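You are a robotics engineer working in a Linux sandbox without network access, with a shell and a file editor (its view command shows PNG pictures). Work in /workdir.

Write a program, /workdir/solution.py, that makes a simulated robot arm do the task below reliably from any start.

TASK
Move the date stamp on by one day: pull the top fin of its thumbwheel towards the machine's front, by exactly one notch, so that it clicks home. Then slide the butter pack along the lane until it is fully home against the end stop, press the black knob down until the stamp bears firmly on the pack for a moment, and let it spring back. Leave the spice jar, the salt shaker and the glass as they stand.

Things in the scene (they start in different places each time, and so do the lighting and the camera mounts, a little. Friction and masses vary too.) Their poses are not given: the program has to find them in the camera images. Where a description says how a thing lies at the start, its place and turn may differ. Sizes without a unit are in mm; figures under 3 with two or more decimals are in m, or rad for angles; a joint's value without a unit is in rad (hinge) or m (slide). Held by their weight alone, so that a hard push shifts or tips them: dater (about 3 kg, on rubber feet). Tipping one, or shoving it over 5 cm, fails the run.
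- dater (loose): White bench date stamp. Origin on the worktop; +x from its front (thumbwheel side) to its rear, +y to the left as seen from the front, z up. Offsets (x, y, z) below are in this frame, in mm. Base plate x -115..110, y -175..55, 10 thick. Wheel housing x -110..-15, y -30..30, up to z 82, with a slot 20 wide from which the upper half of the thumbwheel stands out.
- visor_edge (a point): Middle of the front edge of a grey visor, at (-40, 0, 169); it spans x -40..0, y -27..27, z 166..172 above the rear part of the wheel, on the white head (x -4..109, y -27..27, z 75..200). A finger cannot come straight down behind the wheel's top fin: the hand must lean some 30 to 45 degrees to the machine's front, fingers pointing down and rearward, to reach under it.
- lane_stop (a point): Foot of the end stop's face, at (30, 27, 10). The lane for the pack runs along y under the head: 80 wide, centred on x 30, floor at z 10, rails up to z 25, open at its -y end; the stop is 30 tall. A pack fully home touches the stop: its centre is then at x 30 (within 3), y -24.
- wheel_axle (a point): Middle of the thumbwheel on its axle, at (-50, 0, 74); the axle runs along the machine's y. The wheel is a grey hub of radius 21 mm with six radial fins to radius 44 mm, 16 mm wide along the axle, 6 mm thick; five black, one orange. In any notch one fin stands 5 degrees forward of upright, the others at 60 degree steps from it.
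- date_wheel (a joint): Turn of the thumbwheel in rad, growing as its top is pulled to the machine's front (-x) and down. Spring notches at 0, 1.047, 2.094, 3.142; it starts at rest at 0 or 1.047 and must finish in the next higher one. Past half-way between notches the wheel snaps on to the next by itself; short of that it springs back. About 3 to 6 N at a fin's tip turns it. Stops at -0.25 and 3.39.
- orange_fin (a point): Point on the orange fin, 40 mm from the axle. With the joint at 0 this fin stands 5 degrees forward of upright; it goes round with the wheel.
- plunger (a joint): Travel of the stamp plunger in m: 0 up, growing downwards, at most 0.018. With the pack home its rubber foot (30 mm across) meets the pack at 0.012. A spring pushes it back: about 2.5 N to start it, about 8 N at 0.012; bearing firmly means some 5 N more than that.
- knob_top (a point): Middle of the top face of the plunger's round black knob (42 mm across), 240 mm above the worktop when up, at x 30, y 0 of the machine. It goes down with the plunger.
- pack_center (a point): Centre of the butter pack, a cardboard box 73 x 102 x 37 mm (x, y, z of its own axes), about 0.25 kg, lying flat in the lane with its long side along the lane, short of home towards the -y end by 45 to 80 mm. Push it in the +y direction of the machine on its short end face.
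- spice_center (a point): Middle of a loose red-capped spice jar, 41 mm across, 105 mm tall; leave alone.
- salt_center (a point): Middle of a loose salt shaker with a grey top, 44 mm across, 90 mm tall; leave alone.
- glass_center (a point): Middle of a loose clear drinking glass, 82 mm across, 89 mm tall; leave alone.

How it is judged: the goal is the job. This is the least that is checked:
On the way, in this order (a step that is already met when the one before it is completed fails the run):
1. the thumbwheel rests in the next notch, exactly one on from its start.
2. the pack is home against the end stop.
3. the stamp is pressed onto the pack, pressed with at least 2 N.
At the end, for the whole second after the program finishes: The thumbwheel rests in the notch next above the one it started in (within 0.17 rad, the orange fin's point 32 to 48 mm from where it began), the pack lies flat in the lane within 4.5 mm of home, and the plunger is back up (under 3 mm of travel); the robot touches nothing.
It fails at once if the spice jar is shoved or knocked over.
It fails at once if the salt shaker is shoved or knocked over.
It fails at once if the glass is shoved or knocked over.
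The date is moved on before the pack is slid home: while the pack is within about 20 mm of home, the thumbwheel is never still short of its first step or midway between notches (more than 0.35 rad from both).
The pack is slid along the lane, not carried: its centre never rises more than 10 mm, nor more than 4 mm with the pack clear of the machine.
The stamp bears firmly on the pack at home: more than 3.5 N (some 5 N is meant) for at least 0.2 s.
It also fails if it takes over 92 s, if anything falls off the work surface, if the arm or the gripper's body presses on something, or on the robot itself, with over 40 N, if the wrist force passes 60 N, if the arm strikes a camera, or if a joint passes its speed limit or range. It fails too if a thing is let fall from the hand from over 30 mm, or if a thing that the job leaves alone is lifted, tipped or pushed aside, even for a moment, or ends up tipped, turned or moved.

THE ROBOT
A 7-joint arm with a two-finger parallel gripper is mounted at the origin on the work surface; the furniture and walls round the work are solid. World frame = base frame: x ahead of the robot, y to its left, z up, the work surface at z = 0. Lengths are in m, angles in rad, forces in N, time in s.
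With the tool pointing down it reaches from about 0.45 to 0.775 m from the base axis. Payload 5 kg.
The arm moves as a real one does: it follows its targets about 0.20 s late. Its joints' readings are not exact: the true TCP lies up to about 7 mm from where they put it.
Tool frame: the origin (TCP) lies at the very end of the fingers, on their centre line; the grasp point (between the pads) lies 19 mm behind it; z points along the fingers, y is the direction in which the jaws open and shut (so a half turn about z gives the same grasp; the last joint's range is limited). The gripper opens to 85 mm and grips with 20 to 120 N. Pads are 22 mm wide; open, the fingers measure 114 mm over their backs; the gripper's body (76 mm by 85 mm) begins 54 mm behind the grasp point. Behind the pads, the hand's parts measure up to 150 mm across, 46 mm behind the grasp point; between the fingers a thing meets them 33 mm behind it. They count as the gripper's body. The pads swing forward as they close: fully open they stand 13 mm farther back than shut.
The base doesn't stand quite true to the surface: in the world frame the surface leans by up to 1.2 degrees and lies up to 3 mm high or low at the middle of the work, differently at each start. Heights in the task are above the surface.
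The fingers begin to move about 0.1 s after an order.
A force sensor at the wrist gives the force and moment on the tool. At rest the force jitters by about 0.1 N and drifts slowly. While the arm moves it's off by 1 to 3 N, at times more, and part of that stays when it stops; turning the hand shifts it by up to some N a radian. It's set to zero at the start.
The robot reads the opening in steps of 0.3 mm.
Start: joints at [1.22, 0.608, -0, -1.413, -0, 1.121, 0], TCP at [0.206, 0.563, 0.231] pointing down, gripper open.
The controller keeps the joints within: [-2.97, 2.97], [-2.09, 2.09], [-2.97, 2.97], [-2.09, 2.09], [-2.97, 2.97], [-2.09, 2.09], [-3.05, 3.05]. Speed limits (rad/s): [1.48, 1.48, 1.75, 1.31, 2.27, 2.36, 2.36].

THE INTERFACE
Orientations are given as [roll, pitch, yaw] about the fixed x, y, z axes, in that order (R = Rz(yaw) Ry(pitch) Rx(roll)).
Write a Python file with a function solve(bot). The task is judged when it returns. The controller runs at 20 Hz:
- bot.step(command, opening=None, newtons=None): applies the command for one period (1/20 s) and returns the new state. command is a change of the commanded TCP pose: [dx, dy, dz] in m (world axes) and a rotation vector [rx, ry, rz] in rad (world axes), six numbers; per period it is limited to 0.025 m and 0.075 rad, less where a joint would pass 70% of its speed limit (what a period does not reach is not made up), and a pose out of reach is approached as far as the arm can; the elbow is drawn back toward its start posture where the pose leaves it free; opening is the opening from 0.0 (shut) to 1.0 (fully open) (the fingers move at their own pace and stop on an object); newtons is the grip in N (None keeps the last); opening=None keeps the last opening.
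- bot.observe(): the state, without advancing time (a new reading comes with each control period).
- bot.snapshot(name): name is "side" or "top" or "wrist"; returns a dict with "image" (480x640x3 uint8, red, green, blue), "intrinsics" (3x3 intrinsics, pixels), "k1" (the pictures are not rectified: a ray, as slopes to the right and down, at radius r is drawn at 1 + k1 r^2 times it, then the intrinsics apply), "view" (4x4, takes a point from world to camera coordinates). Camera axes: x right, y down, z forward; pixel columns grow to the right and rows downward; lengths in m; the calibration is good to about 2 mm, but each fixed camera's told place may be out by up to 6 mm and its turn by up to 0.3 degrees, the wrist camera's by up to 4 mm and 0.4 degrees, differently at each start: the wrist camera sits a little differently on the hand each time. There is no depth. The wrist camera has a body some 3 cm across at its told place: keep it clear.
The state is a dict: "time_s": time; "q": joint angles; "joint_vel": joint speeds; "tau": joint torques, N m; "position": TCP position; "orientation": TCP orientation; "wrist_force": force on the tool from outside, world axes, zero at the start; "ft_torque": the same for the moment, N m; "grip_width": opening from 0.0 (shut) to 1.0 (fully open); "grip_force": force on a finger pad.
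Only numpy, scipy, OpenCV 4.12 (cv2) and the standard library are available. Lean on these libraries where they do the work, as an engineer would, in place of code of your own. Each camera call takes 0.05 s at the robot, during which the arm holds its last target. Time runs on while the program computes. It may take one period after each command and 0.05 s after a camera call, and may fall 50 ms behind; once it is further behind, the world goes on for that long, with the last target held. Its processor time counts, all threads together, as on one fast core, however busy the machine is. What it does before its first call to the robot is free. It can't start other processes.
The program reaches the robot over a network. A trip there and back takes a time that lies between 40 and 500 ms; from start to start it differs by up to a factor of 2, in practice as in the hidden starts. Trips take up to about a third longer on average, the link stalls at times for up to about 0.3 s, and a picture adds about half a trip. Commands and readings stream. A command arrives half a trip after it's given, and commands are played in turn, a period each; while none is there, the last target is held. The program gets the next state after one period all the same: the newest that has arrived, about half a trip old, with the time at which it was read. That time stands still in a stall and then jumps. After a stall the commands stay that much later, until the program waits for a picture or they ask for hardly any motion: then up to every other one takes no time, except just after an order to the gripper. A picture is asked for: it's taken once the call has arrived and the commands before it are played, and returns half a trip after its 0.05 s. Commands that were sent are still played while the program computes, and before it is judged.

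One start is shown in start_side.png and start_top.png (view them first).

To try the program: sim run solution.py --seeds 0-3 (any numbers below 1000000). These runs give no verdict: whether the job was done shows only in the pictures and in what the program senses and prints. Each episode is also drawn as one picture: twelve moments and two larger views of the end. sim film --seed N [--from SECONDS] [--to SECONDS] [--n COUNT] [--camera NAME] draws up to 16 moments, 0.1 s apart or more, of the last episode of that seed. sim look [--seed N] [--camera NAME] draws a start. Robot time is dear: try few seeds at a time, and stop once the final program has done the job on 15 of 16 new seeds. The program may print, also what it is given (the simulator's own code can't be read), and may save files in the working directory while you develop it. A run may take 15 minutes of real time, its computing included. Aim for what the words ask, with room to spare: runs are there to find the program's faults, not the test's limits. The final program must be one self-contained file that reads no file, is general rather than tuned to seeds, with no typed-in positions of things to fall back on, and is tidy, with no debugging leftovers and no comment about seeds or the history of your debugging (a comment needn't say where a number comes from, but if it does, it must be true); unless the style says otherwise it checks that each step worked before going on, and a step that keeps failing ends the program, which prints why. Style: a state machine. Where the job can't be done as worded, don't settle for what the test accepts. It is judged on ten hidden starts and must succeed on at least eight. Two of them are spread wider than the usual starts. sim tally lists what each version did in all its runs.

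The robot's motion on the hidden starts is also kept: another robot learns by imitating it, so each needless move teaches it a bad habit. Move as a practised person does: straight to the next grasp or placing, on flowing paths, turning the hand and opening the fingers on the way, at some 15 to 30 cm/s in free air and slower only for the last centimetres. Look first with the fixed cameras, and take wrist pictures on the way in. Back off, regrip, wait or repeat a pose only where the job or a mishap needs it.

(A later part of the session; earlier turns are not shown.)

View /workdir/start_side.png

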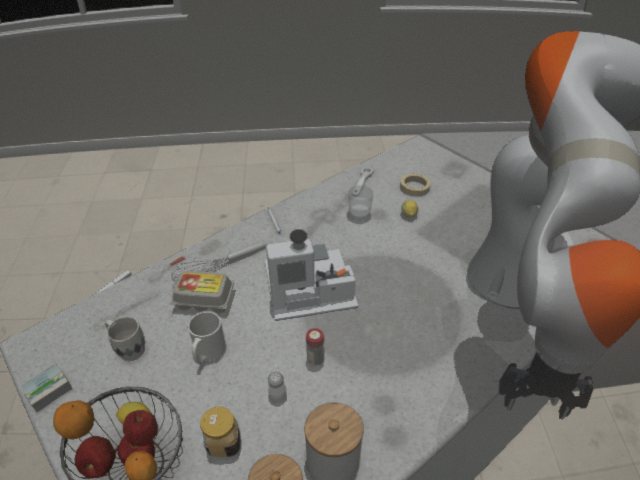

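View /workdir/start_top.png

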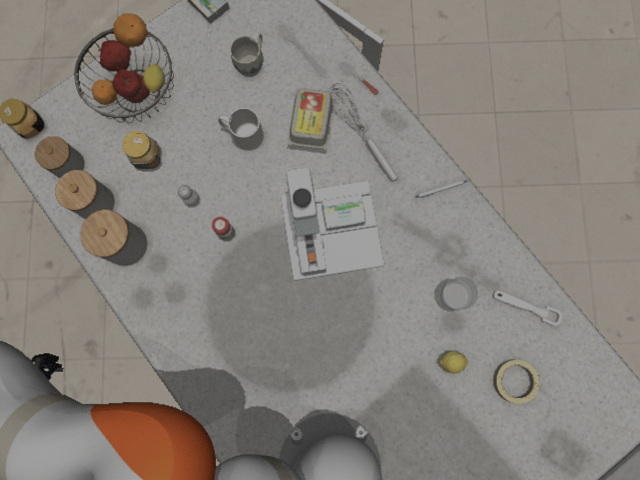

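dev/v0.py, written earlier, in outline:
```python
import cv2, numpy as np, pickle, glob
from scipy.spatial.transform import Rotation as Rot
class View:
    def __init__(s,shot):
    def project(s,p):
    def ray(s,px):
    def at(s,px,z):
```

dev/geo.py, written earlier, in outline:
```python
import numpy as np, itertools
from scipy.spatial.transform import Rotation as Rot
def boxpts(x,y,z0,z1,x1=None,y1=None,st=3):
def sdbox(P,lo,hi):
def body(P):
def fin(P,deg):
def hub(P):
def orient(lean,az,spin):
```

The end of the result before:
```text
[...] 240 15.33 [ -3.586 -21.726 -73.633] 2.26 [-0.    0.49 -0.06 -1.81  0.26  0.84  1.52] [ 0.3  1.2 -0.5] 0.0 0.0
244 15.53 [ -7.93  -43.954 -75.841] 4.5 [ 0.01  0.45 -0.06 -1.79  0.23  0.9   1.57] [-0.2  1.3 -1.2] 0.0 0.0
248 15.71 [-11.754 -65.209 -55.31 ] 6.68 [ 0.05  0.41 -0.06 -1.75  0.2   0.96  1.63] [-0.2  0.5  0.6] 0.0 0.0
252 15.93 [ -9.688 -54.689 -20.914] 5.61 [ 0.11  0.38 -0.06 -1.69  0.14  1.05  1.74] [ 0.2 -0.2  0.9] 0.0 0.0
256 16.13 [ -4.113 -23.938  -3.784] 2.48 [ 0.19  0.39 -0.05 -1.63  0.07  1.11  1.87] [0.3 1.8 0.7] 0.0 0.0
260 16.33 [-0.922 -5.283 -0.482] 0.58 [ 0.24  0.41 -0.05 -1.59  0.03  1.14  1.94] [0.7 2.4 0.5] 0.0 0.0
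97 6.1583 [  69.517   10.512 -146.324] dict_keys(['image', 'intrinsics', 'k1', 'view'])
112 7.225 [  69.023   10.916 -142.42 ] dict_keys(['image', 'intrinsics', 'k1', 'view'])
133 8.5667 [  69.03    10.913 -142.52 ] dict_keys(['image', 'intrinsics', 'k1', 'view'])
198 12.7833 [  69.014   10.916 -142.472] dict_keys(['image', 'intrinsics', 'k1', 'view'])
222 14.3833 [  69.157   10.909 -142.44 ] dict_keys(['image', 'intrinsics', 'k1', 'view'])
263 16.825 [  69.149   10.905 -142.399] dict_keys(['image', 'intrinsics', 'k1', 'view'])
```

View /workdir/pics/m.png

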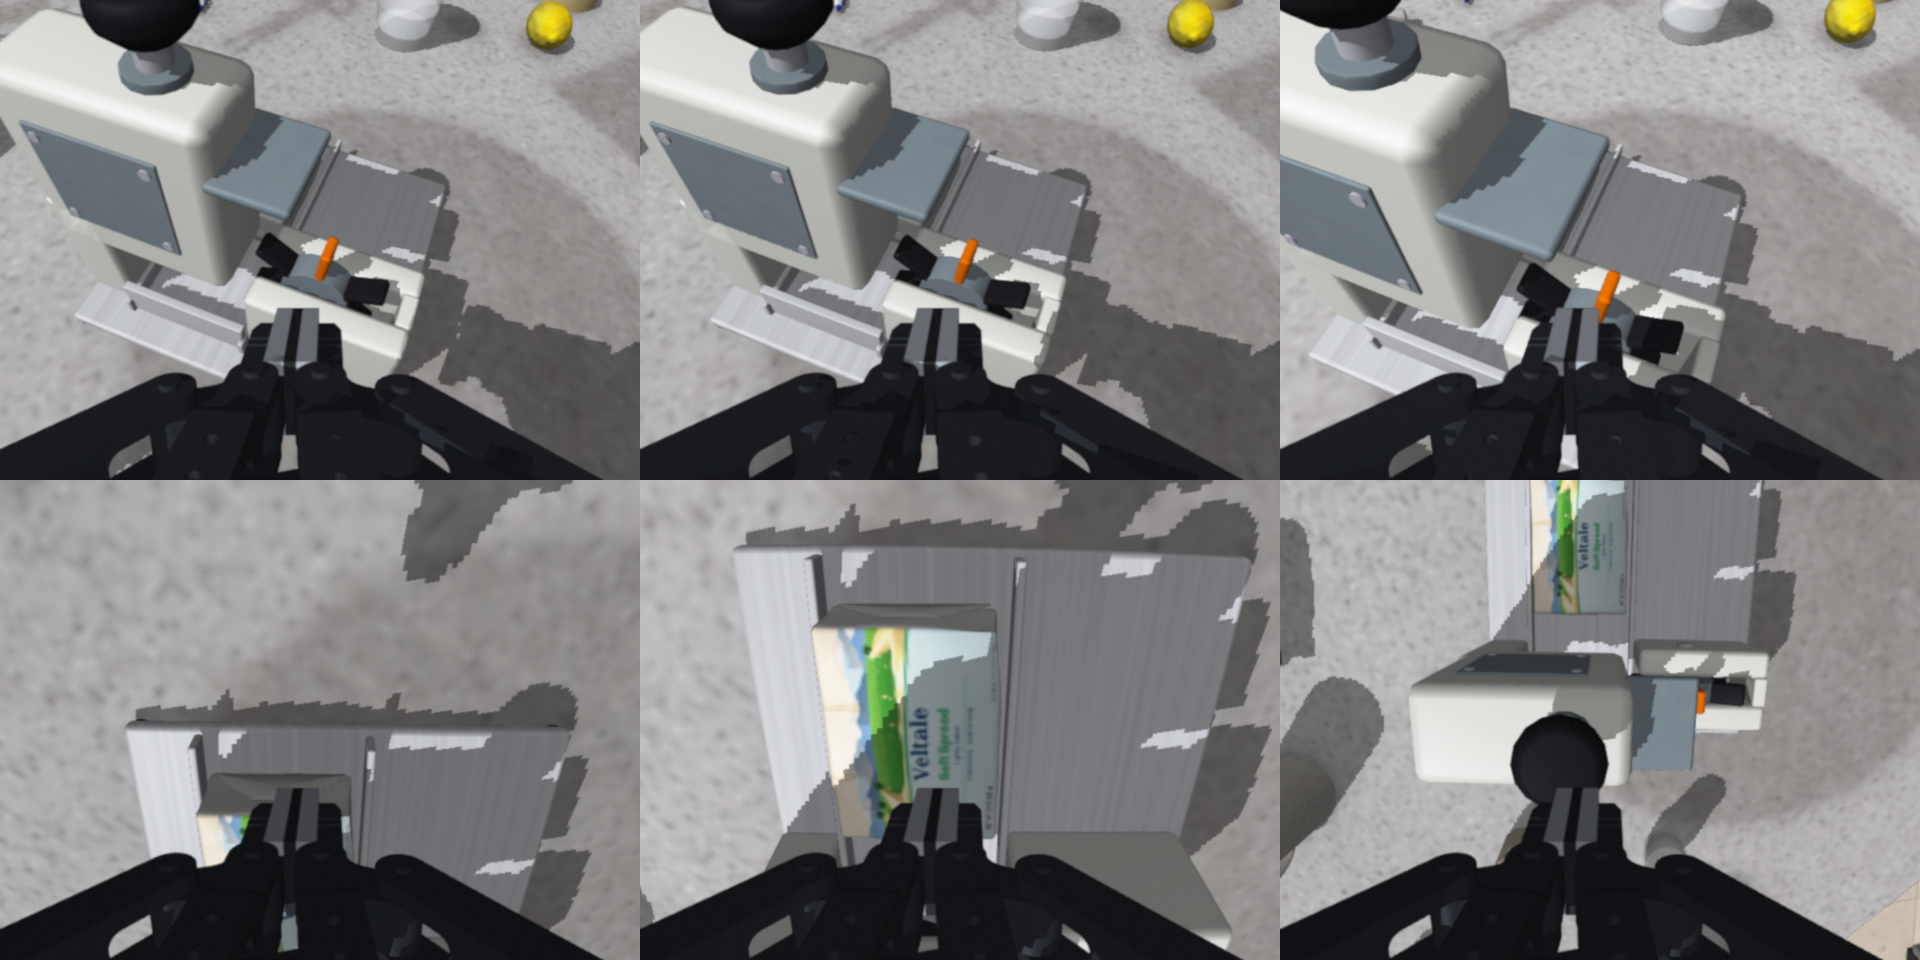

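```bash
cd /workdir; cat > dev/a2.py <<'E'
from v0 import *
d=pickle.load(open('data/ex_491.pkl','rb'))
z=lambda i,f:cv2.resize(i[...,::-1],None,fx=f,fy=f,interpolation=cv2.INTER_CUBIC)
cv2.imwrite('pics/m.png',z(d['shots'][1][0]['image'][0:400,0:480],3))
w=pickle.load(open('data/s005.pkl','rb'))['wrist']['image']; w=(255*(w/255.)**.6).astype(np.uint8)
s=d['shots'][3][0]['image']; s=(255*(s/255.)**.6).astype(np.uint8)
cv2.imwrite('pics/m2.png',np.hstack([z(w[310:480,60:180],5),z(w[310:480,420:540],5),z(s[300:470,230:350],5)]))
t=View(d['D']['top']); s=View(d['D']['side'])
E
python3 dev/a2.py; python3 - <<'E'
import sys; sys.path.insert(0,'dev')
from v0 import *
d=pickle.load(open('data/s000.pkl','rb'))
cv2.imwrite('pics/m3.png',np.hstack([d['top']['image'],d['side']['image']])[...,::-1])
E
```

View /workdir/pics/m.png

View /workdir/pics/m2.png

View /workdir/pics/m3.png

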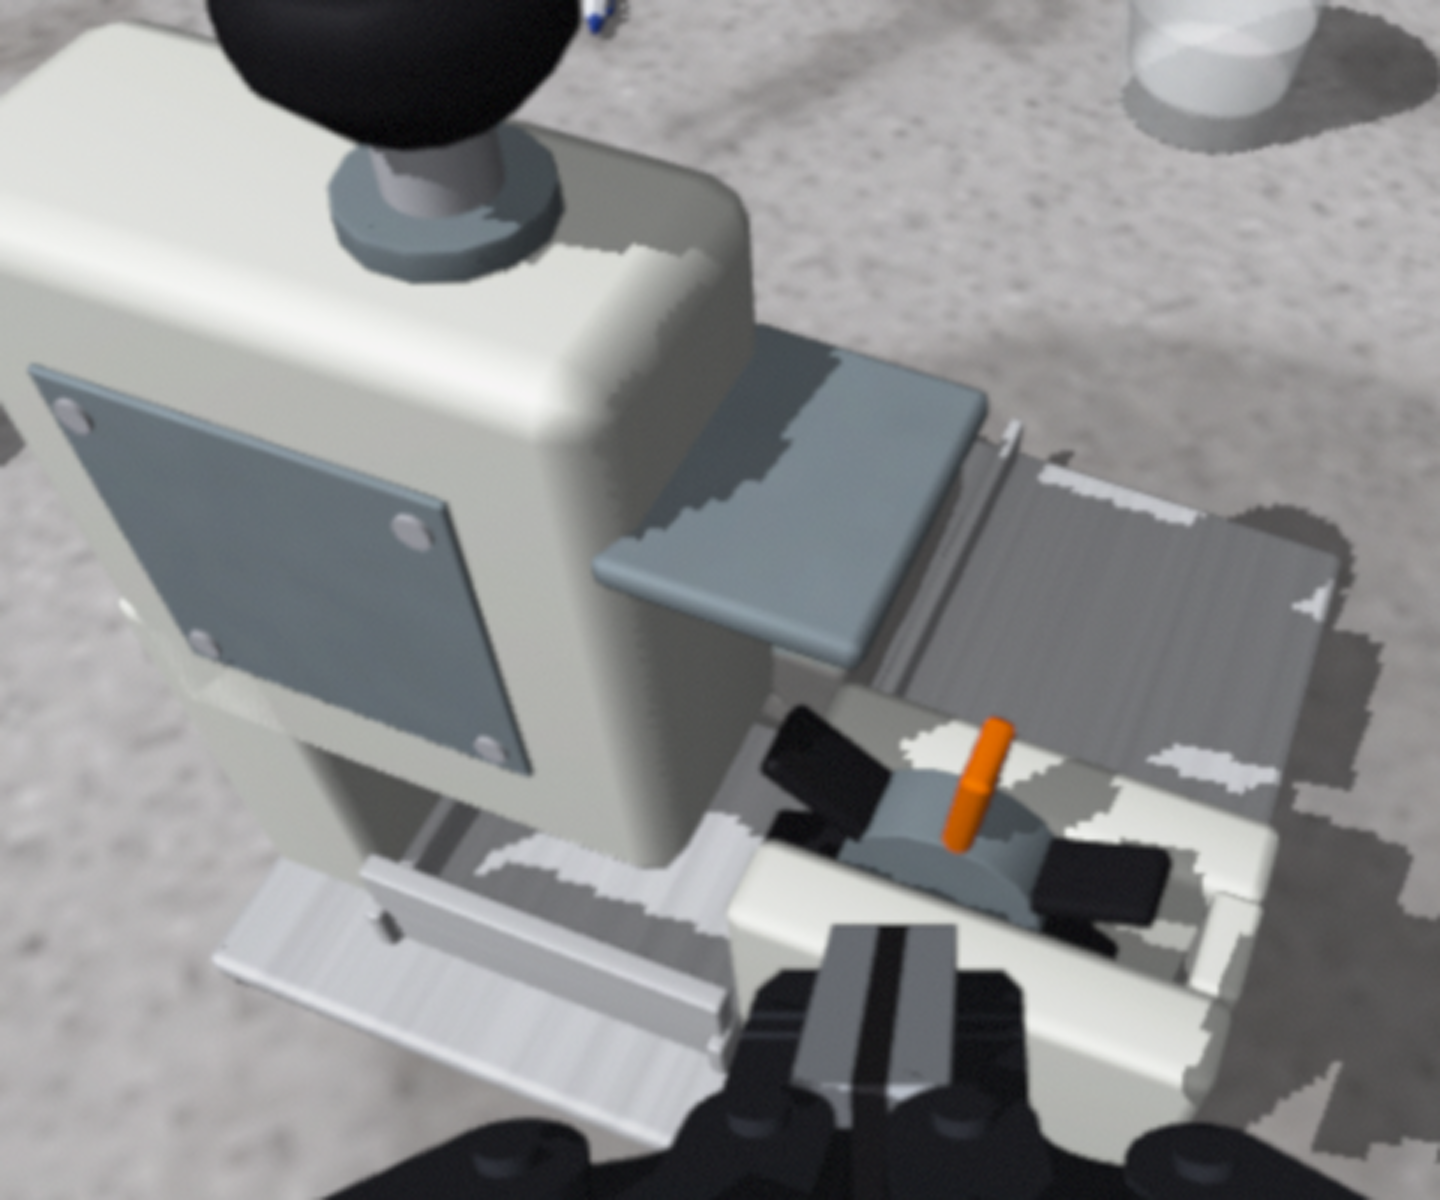

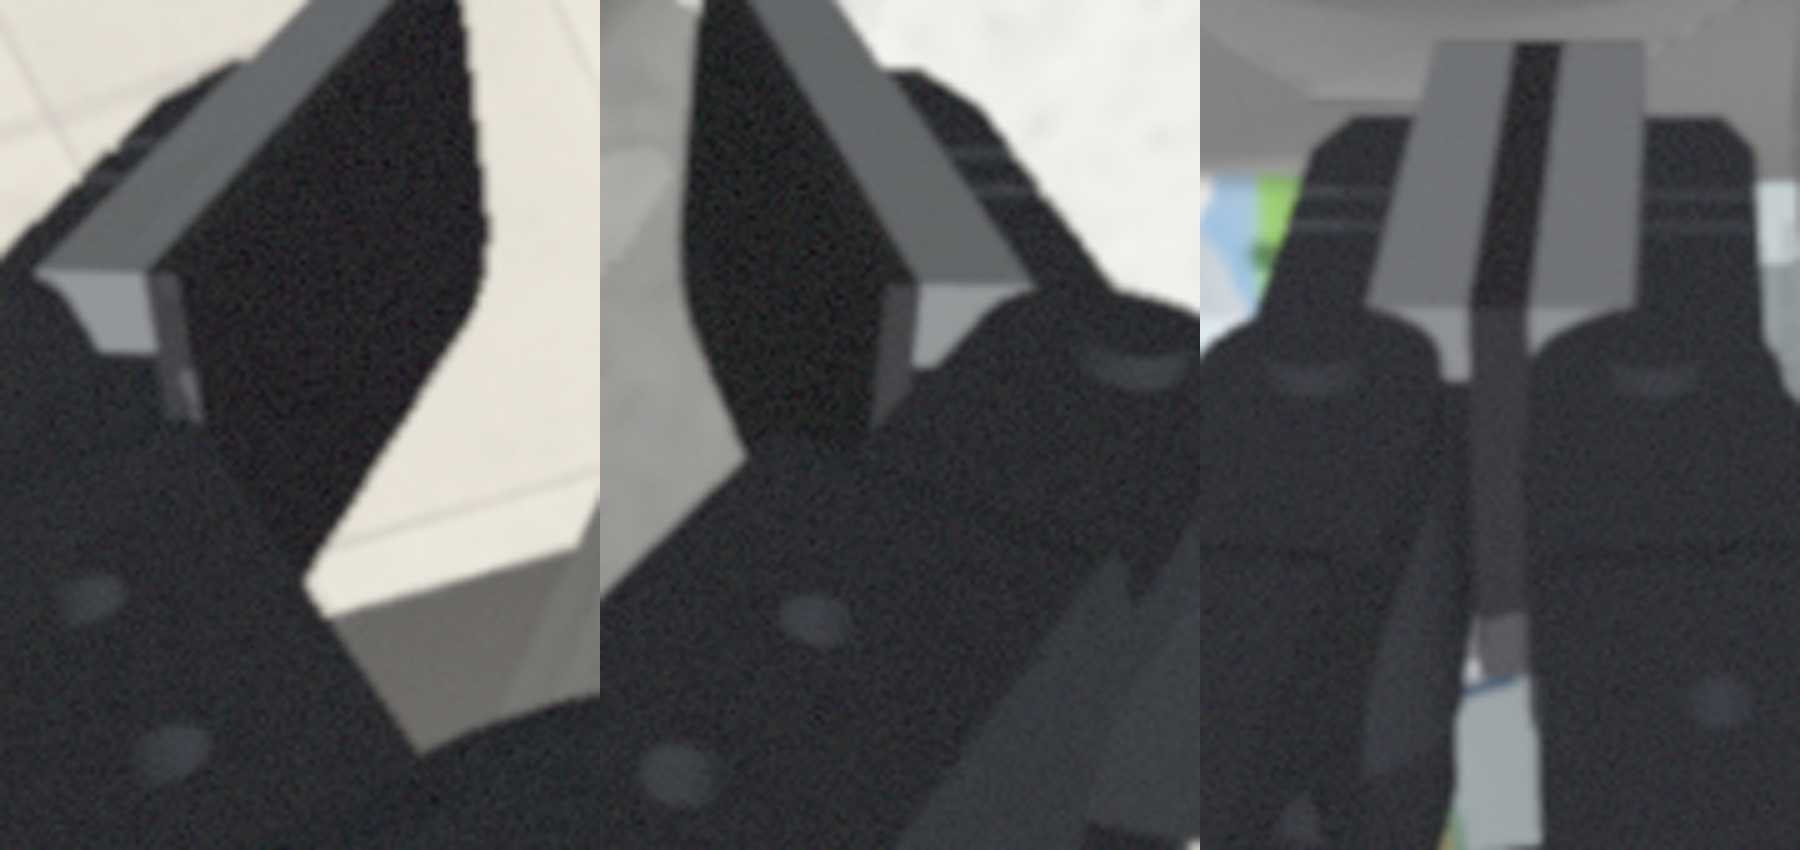

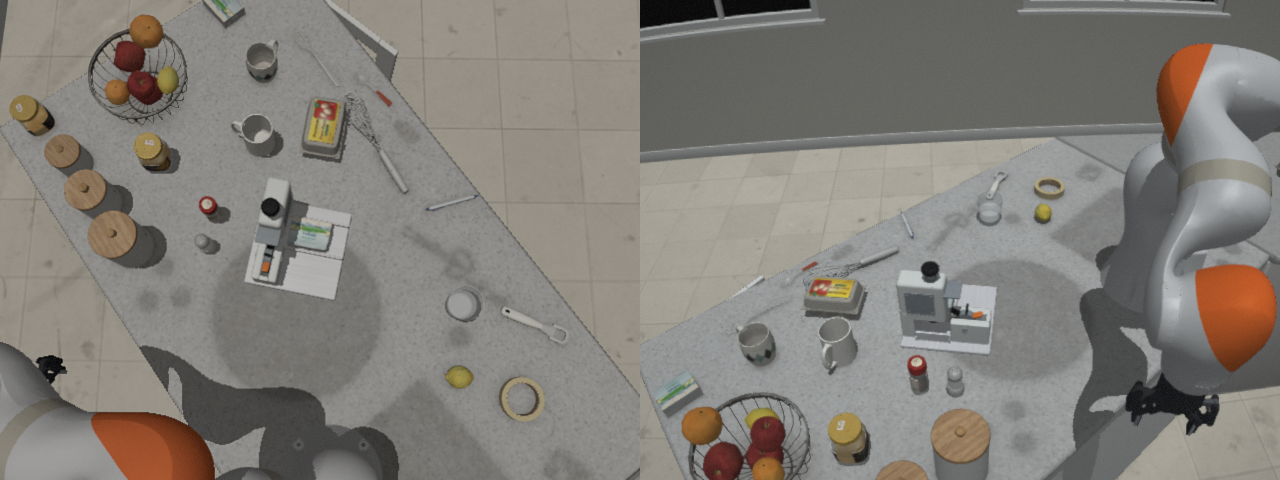

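```bash
cd /workdir; cat > dev/vis.py <<'E'
import cv2, numpy as np
from scipy.spatial.transform import Rotation as Rot
MM=1e-3
def frame(rot, pos):
    T = np.eye(4); T[:3,:3]=rot.as_matrix(); T[:3,3]=pos; return T
def move(T,p): return np.asarray(p)@T[:3,:3].T+T[:3,3]
class Box:
    def __init__(s,x,y,z,radius=0.,place=np.eye(4),traced=True):
        lim=np.array([x,y,z],float)*MM
        s.place=place@frame(Rot.identity(),lim.mean(1)); s.half=np.ptp(lim,axis=1)/2; s.radius=radius*MM; s.traced=traced
    def outline(s,eye,spacing):
        eye=move(np.linalg.inv(s.place),eye); core=s.half-s.radius; pts=[];dirs=[]
        for k in range(3):
            i,j=(k+1)%3,(k+2)%3; n=int(round(2*core[k]/spacing))
            for a,b in((1,1),(1,-1),(-1,1),(-1,-1)):
                c=np.zeros(3); c[i],c[j]=a*core[i],b*core[j]
                u,v=a*(eye[i]-c[i]),b*(eye[j]-c[j])
                if u*v>=0 or n==0: continue
                c[i]+=a*s.radius*abs(v)/np.hypot(u,v); c[j]+=b*s.radius*abs(u)/np.hypot(u,v)
                d=np.eye(3)[k]
                pts.append(c+np.outer(((np.arange(n)+.5)/n*2-1)*core[k],d)); dirs.append(np.tile(d,(n,1)))
        if not pts: return np.zeros((0,3)),np.zeros((0,3))
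        return move(s.place,np.vstack(pts)),np.vstack(dirs)@s.place[:3,:3].T
    def hides(s,eye,pts):
        inv=np.linalg.inv(s.place); e=move(inv,eye); d=move(inv,pts)-e+1e-12
        a,b=(-s.half-e)/d,(s.half-e)/d
        tin,tout=np.minimum(a,b).max(1),np.maximum(a,b).min(1)
        return (tin<tout)&(tin<.995)
def outline(boxes,eye,spacing):
    parts=[b.outline(eye,spacing) if b.traced else (np.zeros((0,3)),)*2 for b in boxes]
    owner=np.concatenate([np.full(len(p),i) for i,(p,_) in enumerate(parts)])
    pts=np.vstack([p for p,_ in parts]); dirs=np.vstack([d for _,d in parts]); seen=np.ones(len(pts),bool)
    for i,b in enumerate(boxes): seen&=(owner==i)|~b.hides(eye,pts)
    return pts[seen],dirs[seen],owner[seen]
class View:
    def __init__(s,shot):
        s.img=shot['image']; s.K=shot['intrinsics']; s.k1=shot['k1']; s.T=np.array(shot['view']); s.eye=np.linalg.inv(s.T)[:3,3]
        s.f=s.img.astype(np.float32); s.ok=np.zeros((480,640),np.uint8); s.ok[4:-4,4:-4]=1
    def project(s,p):
        c=move(s.T,p); u=c[...,:2]/c[...,2:]
        u=u*(1+s.k1*np.minimum((u**2).sum(-1,keepdims=True),1.5)); return u*s.K[0,0]+s.K[:2,2]
    def ray(s,px):
        d=(np.asarray(px,float)-s.K[:2,2])/s.K[0,0]; u=d
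        for _ in range(8): u=d/(1+s.k1*(u**2).sum(-1,keepdims=True))
        return np.concatenate([u,np.ones_like(u[...,:1])],-1)@s.T[:3,:3]
    def hit(s,px,T,axis,val):
        I=np.linalg.inv(T); e=move(I,s.eye); r=s.ray(px)@I[:3,:3].T
        return e+r*((val-e[axis])/r[...,axis:axis+1])
def sample(img,px):
    px=px.astype(np.float32); return cv2.remap(img,px[...,0],px[...,1],cv2.INTER_LINEAR)
def normals(v,T,pts,dirs):
    px=v.project(move(T,pts)); t=v.project(move(T,pts+dirs*MM))-px
    return px,t[:,::-1]*[1,-1]/np.linalg.norm(t,axis=1,keepdims=True)
def visible(v,boxes,T,spacing):
    pts,dirs,own=outline(boxes,move(np.linalg.inv(T),v.eye),spacing)
    k=sample(v.ok,v.project(move(T,pts))[None])[0]>0
    return pts[k],dirs[k],own[k]
def search(v,boxes,T,cands,spacing,blur):
    pts,dirs,_=visible(v,boxes,T,spacing)
    g=cv2.GaussianBlur(np.log(v.f.mean(2)+25),(0,0),blur)
    grad=np.dstack(np.gradient(g)[::-1])*blur
    px,n=normals(v,T,pts,dirs)
    P=v.project(np.einsum('kij,nj->kni',cands[:,:3,:3],pts)+cands[:,None,:3,3])
    G=sample(grad,P); 
    al=np.abs(G[...,0]*n[:,0]+G[...,1]*n[:,1]); ac=np.abs(G[...,0]*n[:,1]-G[...,1]*n[:,0])
    sc=(np.maximum(al-ac,0)/(al+.03)).mean(1)
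    return cands[sc.argmax()],sc.max()
def fit(v,boxes,T,sigma,spacing,windows,dbg=None):
    img=cv2.GaussianBlur(v.f,(0,0),.7); total=np.zeros(6); W=np.diag(1/np.asarray(sigma)**2)
    for it,w in enumerate(windows):
        if it in(0,2): pts,dirs,own=visible(v,boxes,T,spacing)
        px,n=normals(v,T,pts,dirs); s=np.arange(-w-1,w+1.01,.5)
        prof=sample(img,px[:,None]+s[None,:,None]*n[:,None])
        g=np.linalg.norm(prof[:,2:]-prof[:,:-2],axis=2); s=s[1:-1]
        peak=(g[:,1:-1]>=g[:,:-2])&(g[:,1:-1]>g[:,2:])
        sc=peak*np.sqrt(g[:,1:-1])*np.exp(-.5*(s[1:-1]/(.7*w))**2)
        k=sc.argmax(1)+1; r=np.arange(len(k)); a,b,c=g[r,k-1],g[r,k],g[r,k+1]
        off=s[k]+.25*np.clip((a-c)/np.minimum(a-2*b+c,-1e-6),-1,1)
        q=np.clip((b-3)/10,0,1)*(sc.max(1)>0)
        J=np.stack([((v.project(move(T@nudge(e*1e-4),pts))-px)*n).sum(1)/1e-4 for e in np.eye(6)],1)
        x=np.zeros(6)
        for _ in range(4):
            wt=q/(1+((off-J@x)/(.25*w))**2)**2
            x=np.linalg.solve(J.T@(J*wt[:,None])+W,J.T@(wt*off)-W@total)
        T=T@nudge(x); total+=x; res=off-J@x
    good=(q>.2)&(np.abs(res)<1.2)
    if dbg is not None: dbg.update(px=v.project(move(T,pts)),n=n,res=res,good=good,own=own,pts=pts,dirs=dirs)
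    return T,good.mean()
def nudge(x): return frame(Rot.from_rotvec(x[3:]),x[:3])
def draw(v,d,f=2,crop=None,gamma=1):
    im=cv2.resize((255*(v.img[...,::-1]/255.)**gamma).astype(np.uint8),None,fx=f,fy=f,interpolation=cv2.INTER_CUBIC)
    for p,n,r,g in zip(d['px'],d['n'],d['res'],d['good']):
        cv2.circle(im,tuple((((p+.5)*f-.5)*16).astype(int).tolist()),20,(0,255,0) if g else (0,0,255),-1,cv2.LINE_AA,4)
    return im if crop is None else im[crop[0]*f:crop[1]*f,crop[2]*f:crop[3]*f]
def finplace(deg): return frame(Rot.from_euler('y',-deg,degrees=True),np.array([-50,0,74])*MM)
DATER=[Box((-115,110),(-175,55),(2,10),2),Box((-110,-15),(10,30),(10,82),4),Box((-110,-15),(-30,-10),(10,82),4),
 Box((-4,109),(-27,27),(75,200),8),Box((-40,0),(-27,27),(166,172),2)]+[Box((-3,3),(-8,8),(21,44),1.5,finplace(a)) for a in(-55,5,65)]+[
 Box((9,51),(-21,21),(200,240),traced=False),Box((-7,67),(-160,27),(10,47),traced=False),Box((76,109),(-27,27),(10,75),traced=False)]
HANDPOLY=np.array([[0,430],[150,355],[215,345],[245,290],[350,290],[375,345],[430,355],[640,450],[640,480],[0,480]])
E
cat > dev/a3.py <<'E'
from vis import *
import pickle,time,itertools
np.set_printoptions(precision=2,suppress=True,linewidth=200)
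d=pickle.load(open('data/ex_491.pkl','rb'))
import v0
t=View(d['D']['top'])
a=pickle.load(open('data/s000.pkl','rb')); A=View(a['top']);B=View(a['side'])
r1,r2=A.ray((111,233)),B.ray((320,433)); k=np.linalg.lstsq(np.c_[r1,-r2],B.eye-A.eye,rcond=None)[0]; print('canister',A.eye+k[0]*r1,B.eye+k[1]*r2)
T0=frame(Rot.from_euler('z',d['yaw']),[*d['org'],0]); ims=[]
for i,(sh,s,_) in enumerate(d['shots']):
    v=View(sh); cv2.fillPoly(v.ok,[HANDPOLY],0); t0=time.process_time()
    g=np.arange(-15,16,3)*MM; C=np.tile(T0,(len(g)**3,1,1)); C[:,:3,3]+=np.array(list(itertools.product(g,g,g)))
    T,sc=search(v,DATER,T0,C,6*MM,2.5); t1=time.process_time(); D={}
    T,q=fit(v,DATER,T,[.01]*3+[.015]*3,3*MM,(8,6,4,3,2,2),D)
    print(i,round(sc,2),round(q,2),(T[:3,3]-T0[:3,3])*1e3,Rot.from_matrix(T[:3,:3]).as_euler('xyz',degrees=True),t1-t0,time.process_time()-t1)
    if i==1: print(v.hit(np.array([[31,368],[445,505],[532,773],[205,660]])/3-.33,T,1,.028)*1e3)
    ims.append(draw(v,D))
cv2.imwrite('pics/m.png',np.vstack([np.hstack([ims[1],ims[2]]),np.hstack([ims[4],ims[5]])]))
E
python3 dev/a3.py
```

View /workdir/pics/m.png

```text
canister [0.56 0.5  0.16] [0.55 0.51 0.16]
0 0.44 0.71 [13.14 -1.58 -3.21] [ -0.11  -1.55 -12.01] 0.12914250900000002 0.01125185900000003
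1 0.45 0.74 [13.24 -1.26 -2.93] [ -0.12  -1.54 -12.02] 0.060889446000000014 0.011486429000000076
[[ 90.17  28.   173.8 ]
 [ 19.92  28.   175.4 ]
 [ 19.48  28.   106.46]
 [ 89.03  28.   101.83]]
2 0.47 0.7 [12.88 -1.43 -3.79] [ -0.06  -1.44 -11.78] 0.039866523000000154 0.010382377999999859
3 0.63 0.62 [10.73  4.69 -2.58] [  0.14  -0.61 -10.38] 0.025364319999999996 0.009108086999999987
4 0.56 0.9 [12.82  1.37 -2.72] [ -0.19  -0.3  -11.5 ] 0.037692609000000044 0.009548367999999918
5 0.56 0.8 [11.43  1.63 -5.05] [ -0.34  -0.14 -11.59] 0.06290919000000006 0.011748808999999971
```

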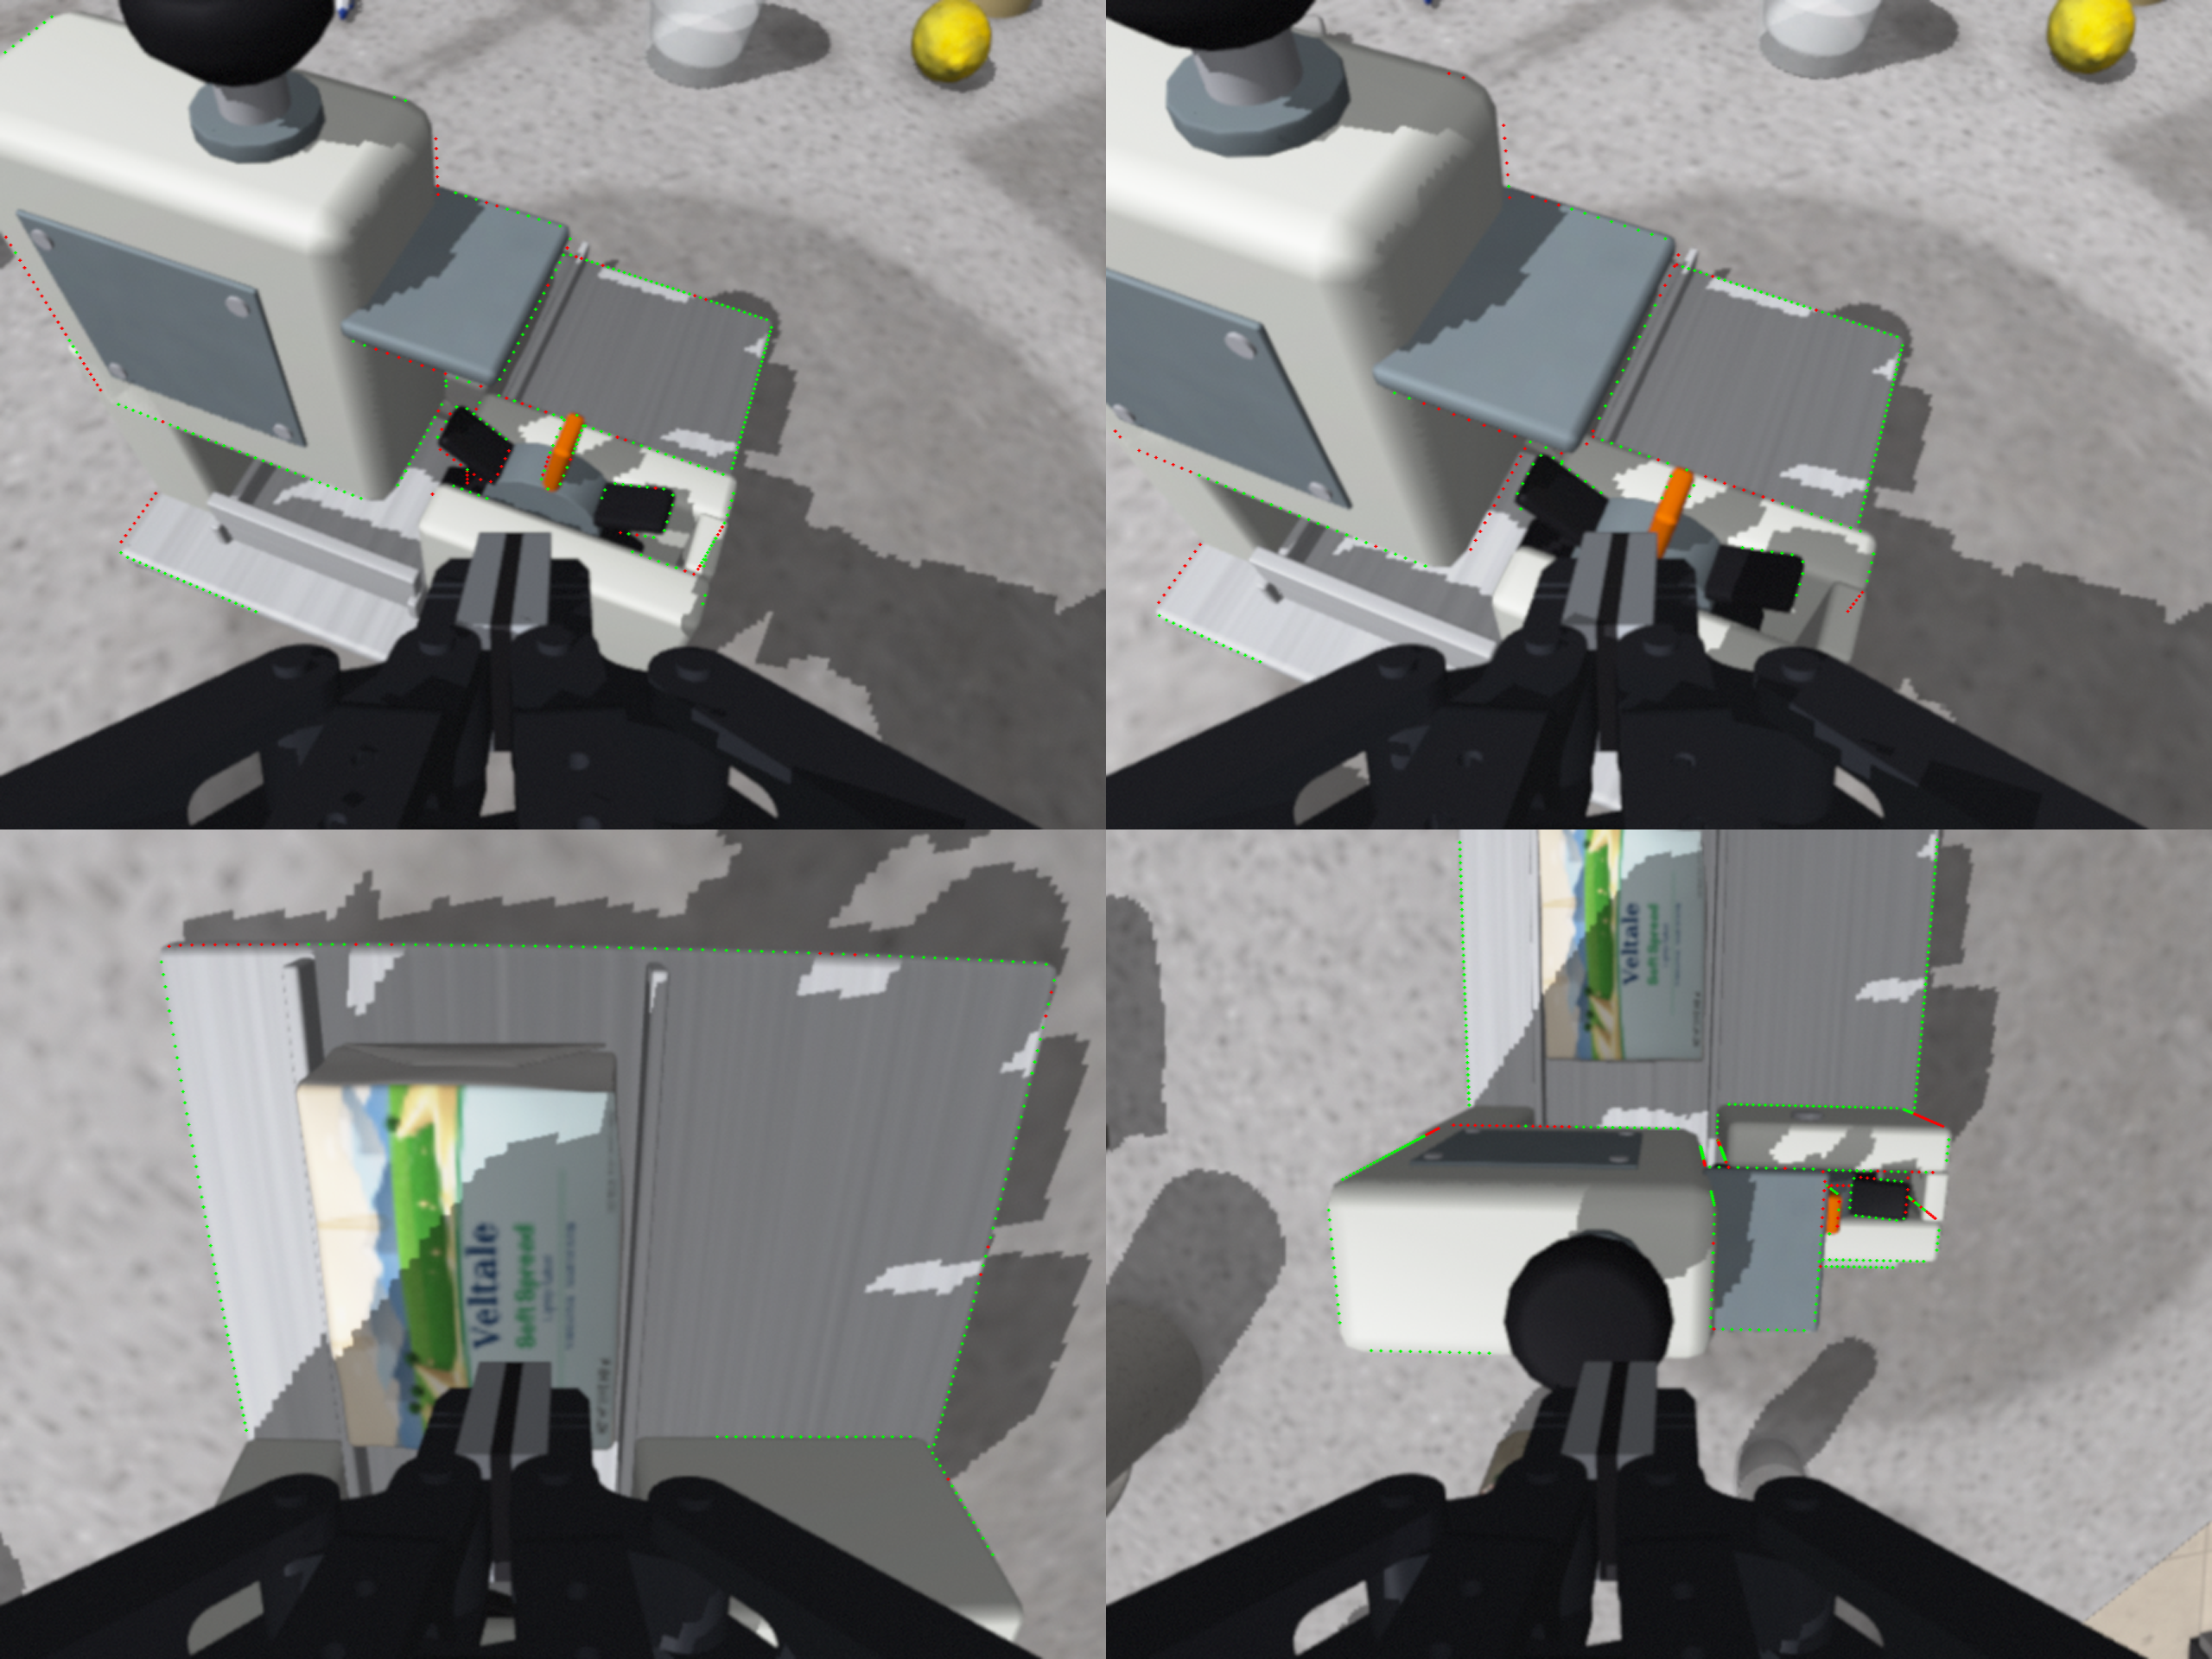

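```bash
cd /workdir; cat > dev/a4.py <<'E'
from vis import *
import pickle,time,itertools,glob
np.set_printoptions(precision=2,suppress=True,linewidth=200)
def pads(tip=-13.2,inner=42.5):
    return [Box((-11,11),sorted((s*inner,s*(inner+1.5))),(tip-37.5,tip)) for s in(1,-1)]+[Box((-11,11),sorted((s*(inner+1.5),s*(inner+6.6))),(tip-37.5,tip)) for s in(1,-1)]
PADS=pads()
ims=[];O=[]
for f in sorted(glob.glob('data/s0*.pkl')):
    d=pickle.load(open(f,'rb')); s=d['s']; T0=frame(Rot.from_euler('xyz',s['orientation']),s['position'])
    v=View(d['wrist'])
    g=np.arange(-5,5.1,1.25)*MM; C=np.tile(T0,(len(g)**3,1,1)); C[:,:3,3]+=np.array(list(itertools.product(g,g,g)))
    T,sc=search(v,PADS,T0,C,1.5*MM,2.); D={}
    T,q=fit(v,PADS,T,[.004]*3+[.004]*3,1*MM,(5,4,3,2,2),D)
    E=np.linalg.inv(T0)@T; O.append(E[:3,3]*1e3)
    print(f,round(sc,2),round(q,2),E[:3,3]*1e3,Rot.from_matrix(E[:3,:3]).as_rotvec(degrees=True))
    ims.append(np.hstack([draw(v,D,4,(290,470,50,180),.6),draw(v,D,4,(290,470,410,540),.6)]))
print(np.mean(O,0),np.std(O,0))
cv2.imwrite('pics/m.png',np.vstack([np.hstack(ims[:2]),np.hstack(ims[4:6])]))
E
python3 dev/a4.py
```

View /workdir/pics/m.png

```text
data/s000.pkl 0.52 0.6 [-1.91  2.04 -2.05] [ 0.27 -0.04 -0.17]
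data/s001.pkl 0.51 0.61 [-1.38 -1.85 -1.59] [ 0.12 -0.02 -0.01]
data/s002.pkl 0.51 0.62 [-2.75  1.38 -0.39] [-0.14 -0.04  0.1 ]
data/s003.pkl 0.53 0.61 [ 0.42  0.93 -2.56] [ 0.12 -0.11 -0.11]
data/s004.pkl 0.5 0.6 [0.91 0.86 2.13] [ 0.15 -0.02 -0.08]
data/s005.pkl 0.5 0.59 [2.98 1.79 0.74] [-0.09 -0.05 -0.02]
data/s006.pkl 0.51 0.61 [ 0.04  2.03 -3.85] [ 0.12 -0.09 -0.07]
data/s007.pkl 0.53 0.59 [-0.01 -0.26 -1.87] [ 0.03 -0.14 -0.02]
data/s008.pkl 0.52 0.61 [-0.77 -0.52 -1.8 ] [-0.21 -0.09  0.09]
data/s009.pkl 0.49 0.62 [ 0.18  2.42 -1.84] [-0.01  0.09  0.02]
data/s010.pkl 0.52 0.62 [-2.17 -1.69  1.02] [ 0.17 -0.05 -0.08]
data/s011.pkl 0.51 0.57 [-2.95  1.84 -1.59] [-0.07 -0.05  0.03]
data/s012.pkl 0.53 0.61 [ 1.53  0.54 -3.47] [ 0.07 -0.05 -0.07]
data/s013.pkl 0.51 0.62 [ 0.09  2.83 -2.63] [-0.13  0.08  0.07]
[-0.41  0.88 -1.41] [1.62 1.42 1.65]
```

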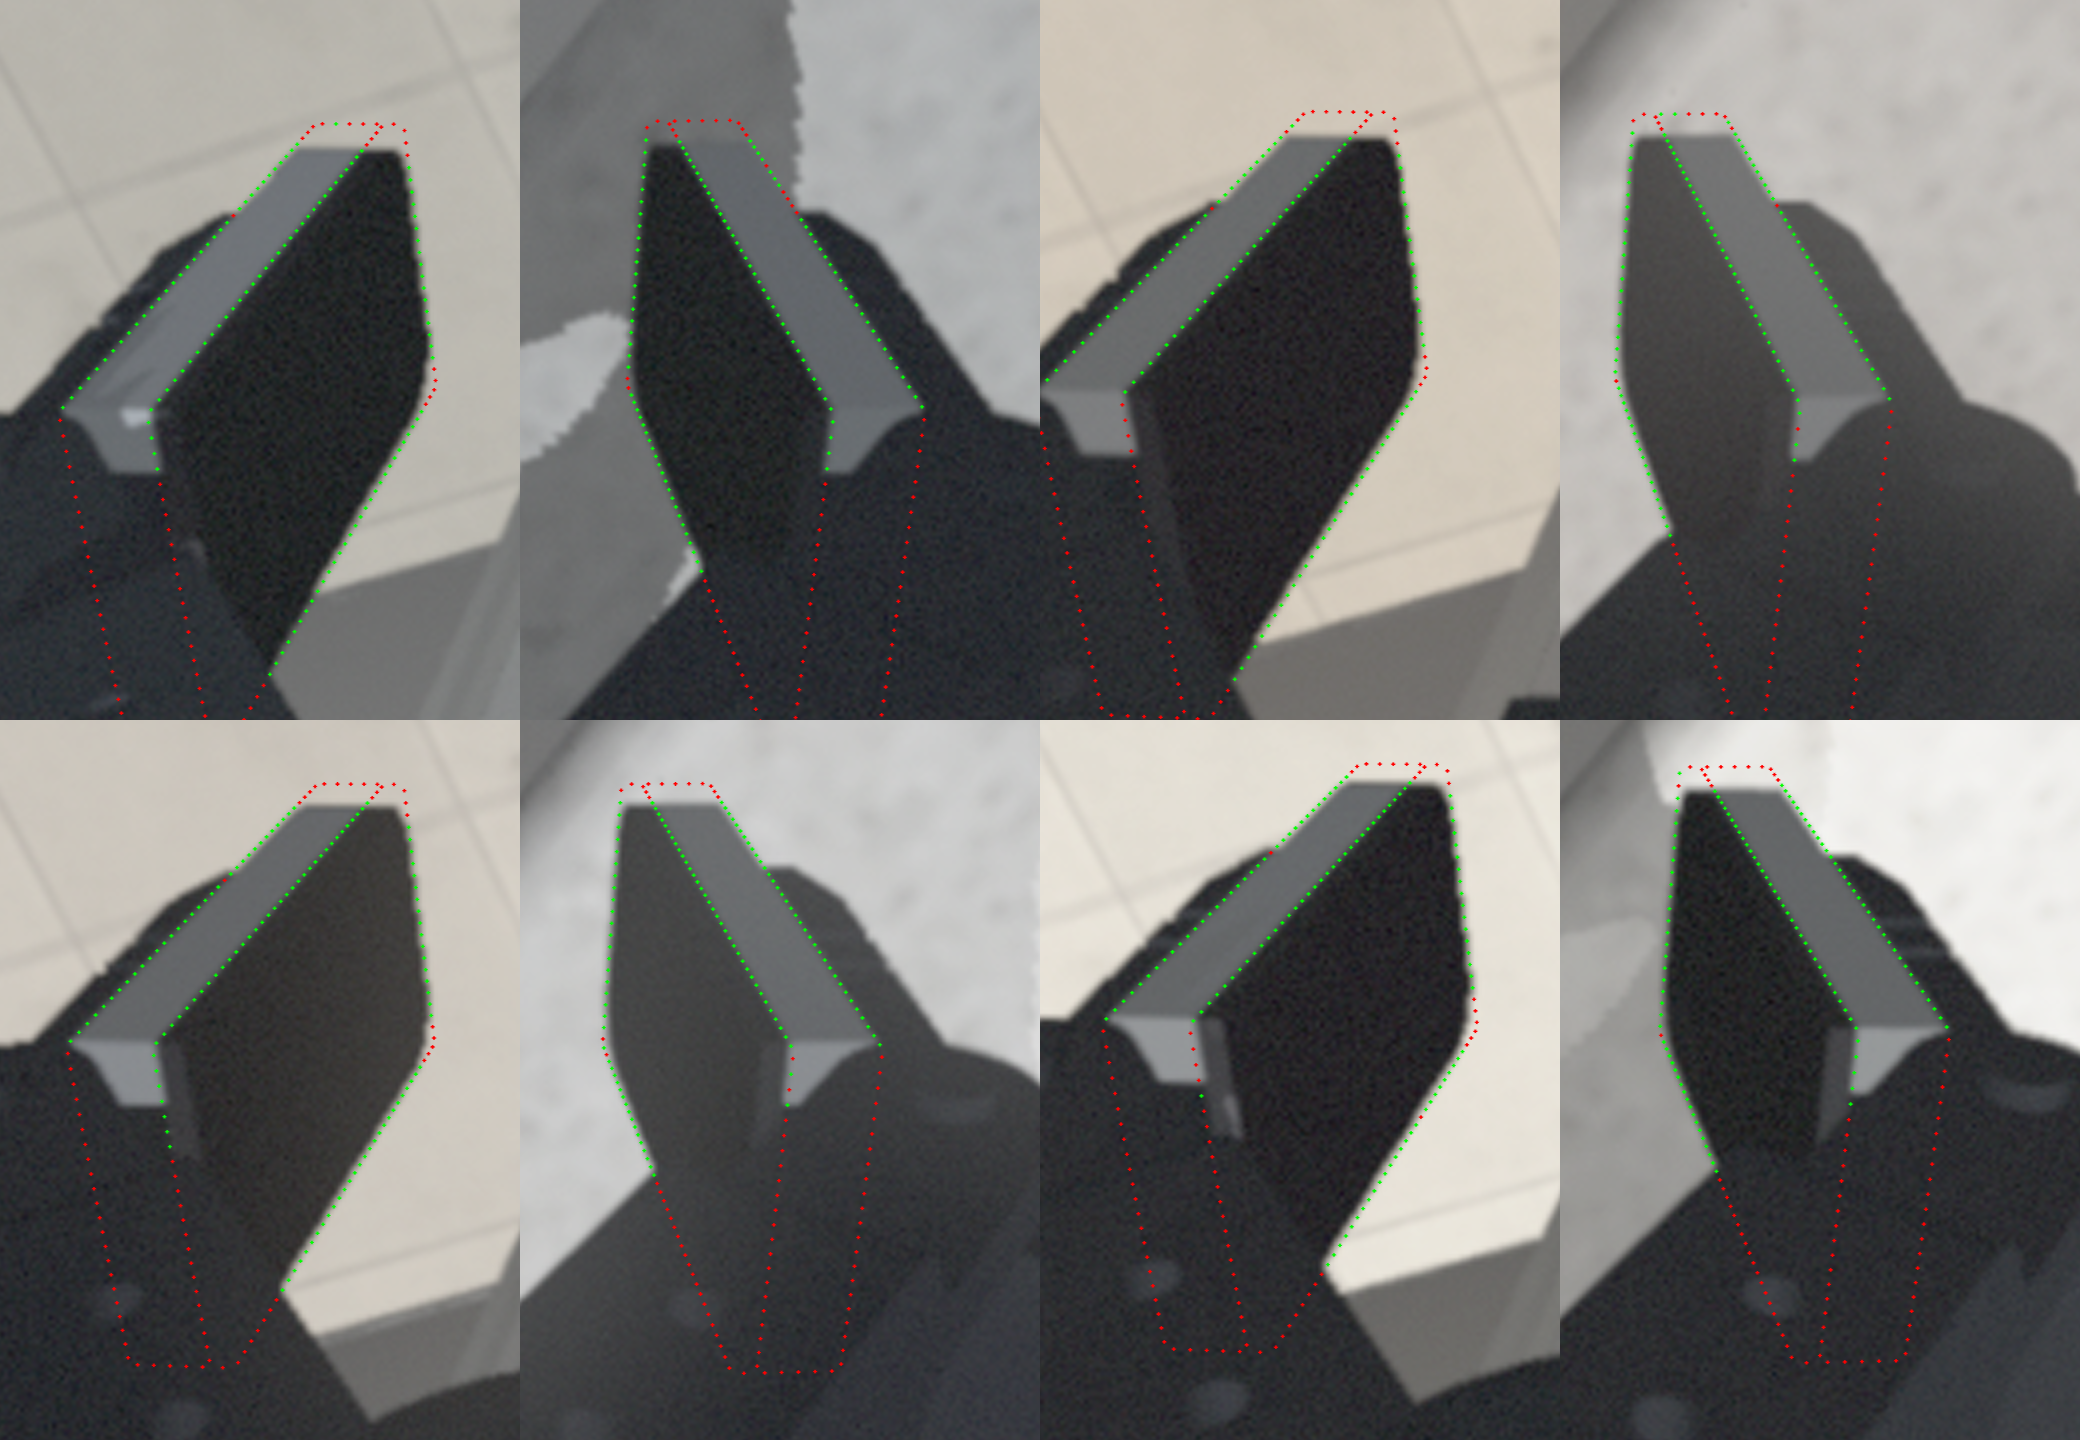

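```bash
cd /workdir; cat > dev/geo3.py <<'E'
from geo import *
from multiprocessing import Pool
from scipy.optimize import minimize
TIP=np.vstack([boxpts(11,8,0,-38,st=1.5),boxpts(7.5,14.3,-7,-47,9,31,st=1.5)])
HAND=np.vstack([TIP[::3],boxpts(20,14,-39,-100,20,22),boxpts(14,32,-46,-90,14,62),boxpts(14,62,-90,-115),boxpts(30,40,-76,-100,38,43,st=5),boxpts(38,43,-100,-175,st=5),boxpts(17,17,-125,-160,st=6)+[69,11,0],boxpts(50,50,-175,-260,st=10)])
def margins(p,R):
    H=HAND@R.T+p; T=TIP@R.T+p
    dep=min(111.8-T[np.abs(T[:,1]+dy)<8,2].min() if (np.abs(T[:,1]+dy)<8).any() else -50 for dy in(-0,))
    low=H[H[:,1]>76][:,2].min()-105
    sw=min(hub(T-[dx,0,0]) for dx in(0,10,20,30))
    return dict(body=body(H),fin=fin(T,5),rear=fin(T,-55),hub=sw,depth=dep*.75,jar=low/3)
def one(a):
    lean,az=a
    f=lambda v:-min(margins(v[:3],orient(lean,az,v[3]*5)).values())
    r=min((minimize(f,[-30,y,109,s/5],method='Nelder-Mead',options=dict(xatol=.1,fatol=.03,initial_simplex=np.array([-30,y,109,s/5])+np.vstack([np.zeros(4),3*np.eye(4)]))) for y,s in((0,-70),(4,-60),(2,-85),(2,-30))),key=lambda r:r.fun)
    R=orient(lean,az,r.x[3]*5)
    return lean,az,(r.x*[1,1,1,5]).round(1),{k:round(float(v),1) for k,v in margins(r.x[:3],R).items()}
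if __name__=='__main__':
  for r in Pool(4).map(one,[(l,a) for l in (45,50,55) for a in (0,40,60,70,80,90,100)]): print(*r)
E
cd dev; time python3 geo3.py
```

```text
multiprocessing.pool.RemoteTraceback: 
"""
Traceback (most recent call last):
  File "/workdir/dev/geo3.py", line 15, in one
    r=min((minimize(f,[-30,y,109,s/5],method='Nelder-Mead',options=dict(xatol=.1,fatol=.03,initial_simplex=np.array([-30,y,109,s/5])+np.vstack([np.zeros(4),3*np.eye(4)]))) for y,s in((0,-70),(4,-60),(2,-85),(2,-30))),key=lambda r:r.fun)
  File "/workdir/dev/geo3.py", line 15, in <genexpr>
    r=min((minimize(f,[-30,y,109,s/5],method='Nelder-Mead',options=dict(xatol=.1,fatol=.03,initial_simplex=np.array([-30,y,109,s/5])+np.vstack([np.zeros(4),3*np.eye(4)]))) for y,s in((0,-70),(4,-60),(2,-85),(2,-30))),key=lambda r:r.fun)
           ~~~~~~~~^^^^^^^^^^^^^^^^^^^^^^^^^^^^^^^^^^^^^^^^^^^^^^^^^^^^^^^^^^^^^^^^^^^^^^^^^^^^^^^^^^^^^^^^^^^^^^^^^^^^^^^^^^^^^^^^^^^^^^^^^^^^^^^^^^^^^^^^^^^^^^^^^^^^^^^^
  File "/workdir/dev/geo3.py", line 14, in <lambda>
    f=lambda v:-min(margins(v[:3],orient(lean,az,v[3]*5)).values())
                    ~~~~~~~^^^^^^^^^^^^^^^^^^^^^^^^^^^^^^
  File "/workdir/dev/geo3.py", line 9, in margins
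    low=H[H[:,1]>76][:,2].min()-105
        ~~~~~~~~~~~~~~~~~~~~~^^
ValueError: zero-size array to reduction operation minimum which has no identity
"""

The above exception was the direct cause of the following exception:

Traceback (most recent call last):
  File "/workdir/dev/geo3.py", line 19, in <module>
    for r in Pool(4).map(one,[(l,a) for l in (45,50,55) for a in (0,40,60,70,80,90,100)]): print(*r)
             ~~~~~~~~~~~^^^^^^^^^^^^^^^^^^^^^^^^^^^^^^^^^^^^^^^^^^^^^^^^^^^^^^^^^^^^^^^^^
ValueError: zero-size array to reduction operation minimum which has no identity

real	0m6.317s
user	0m22.065s
sys	0m1.009s
```

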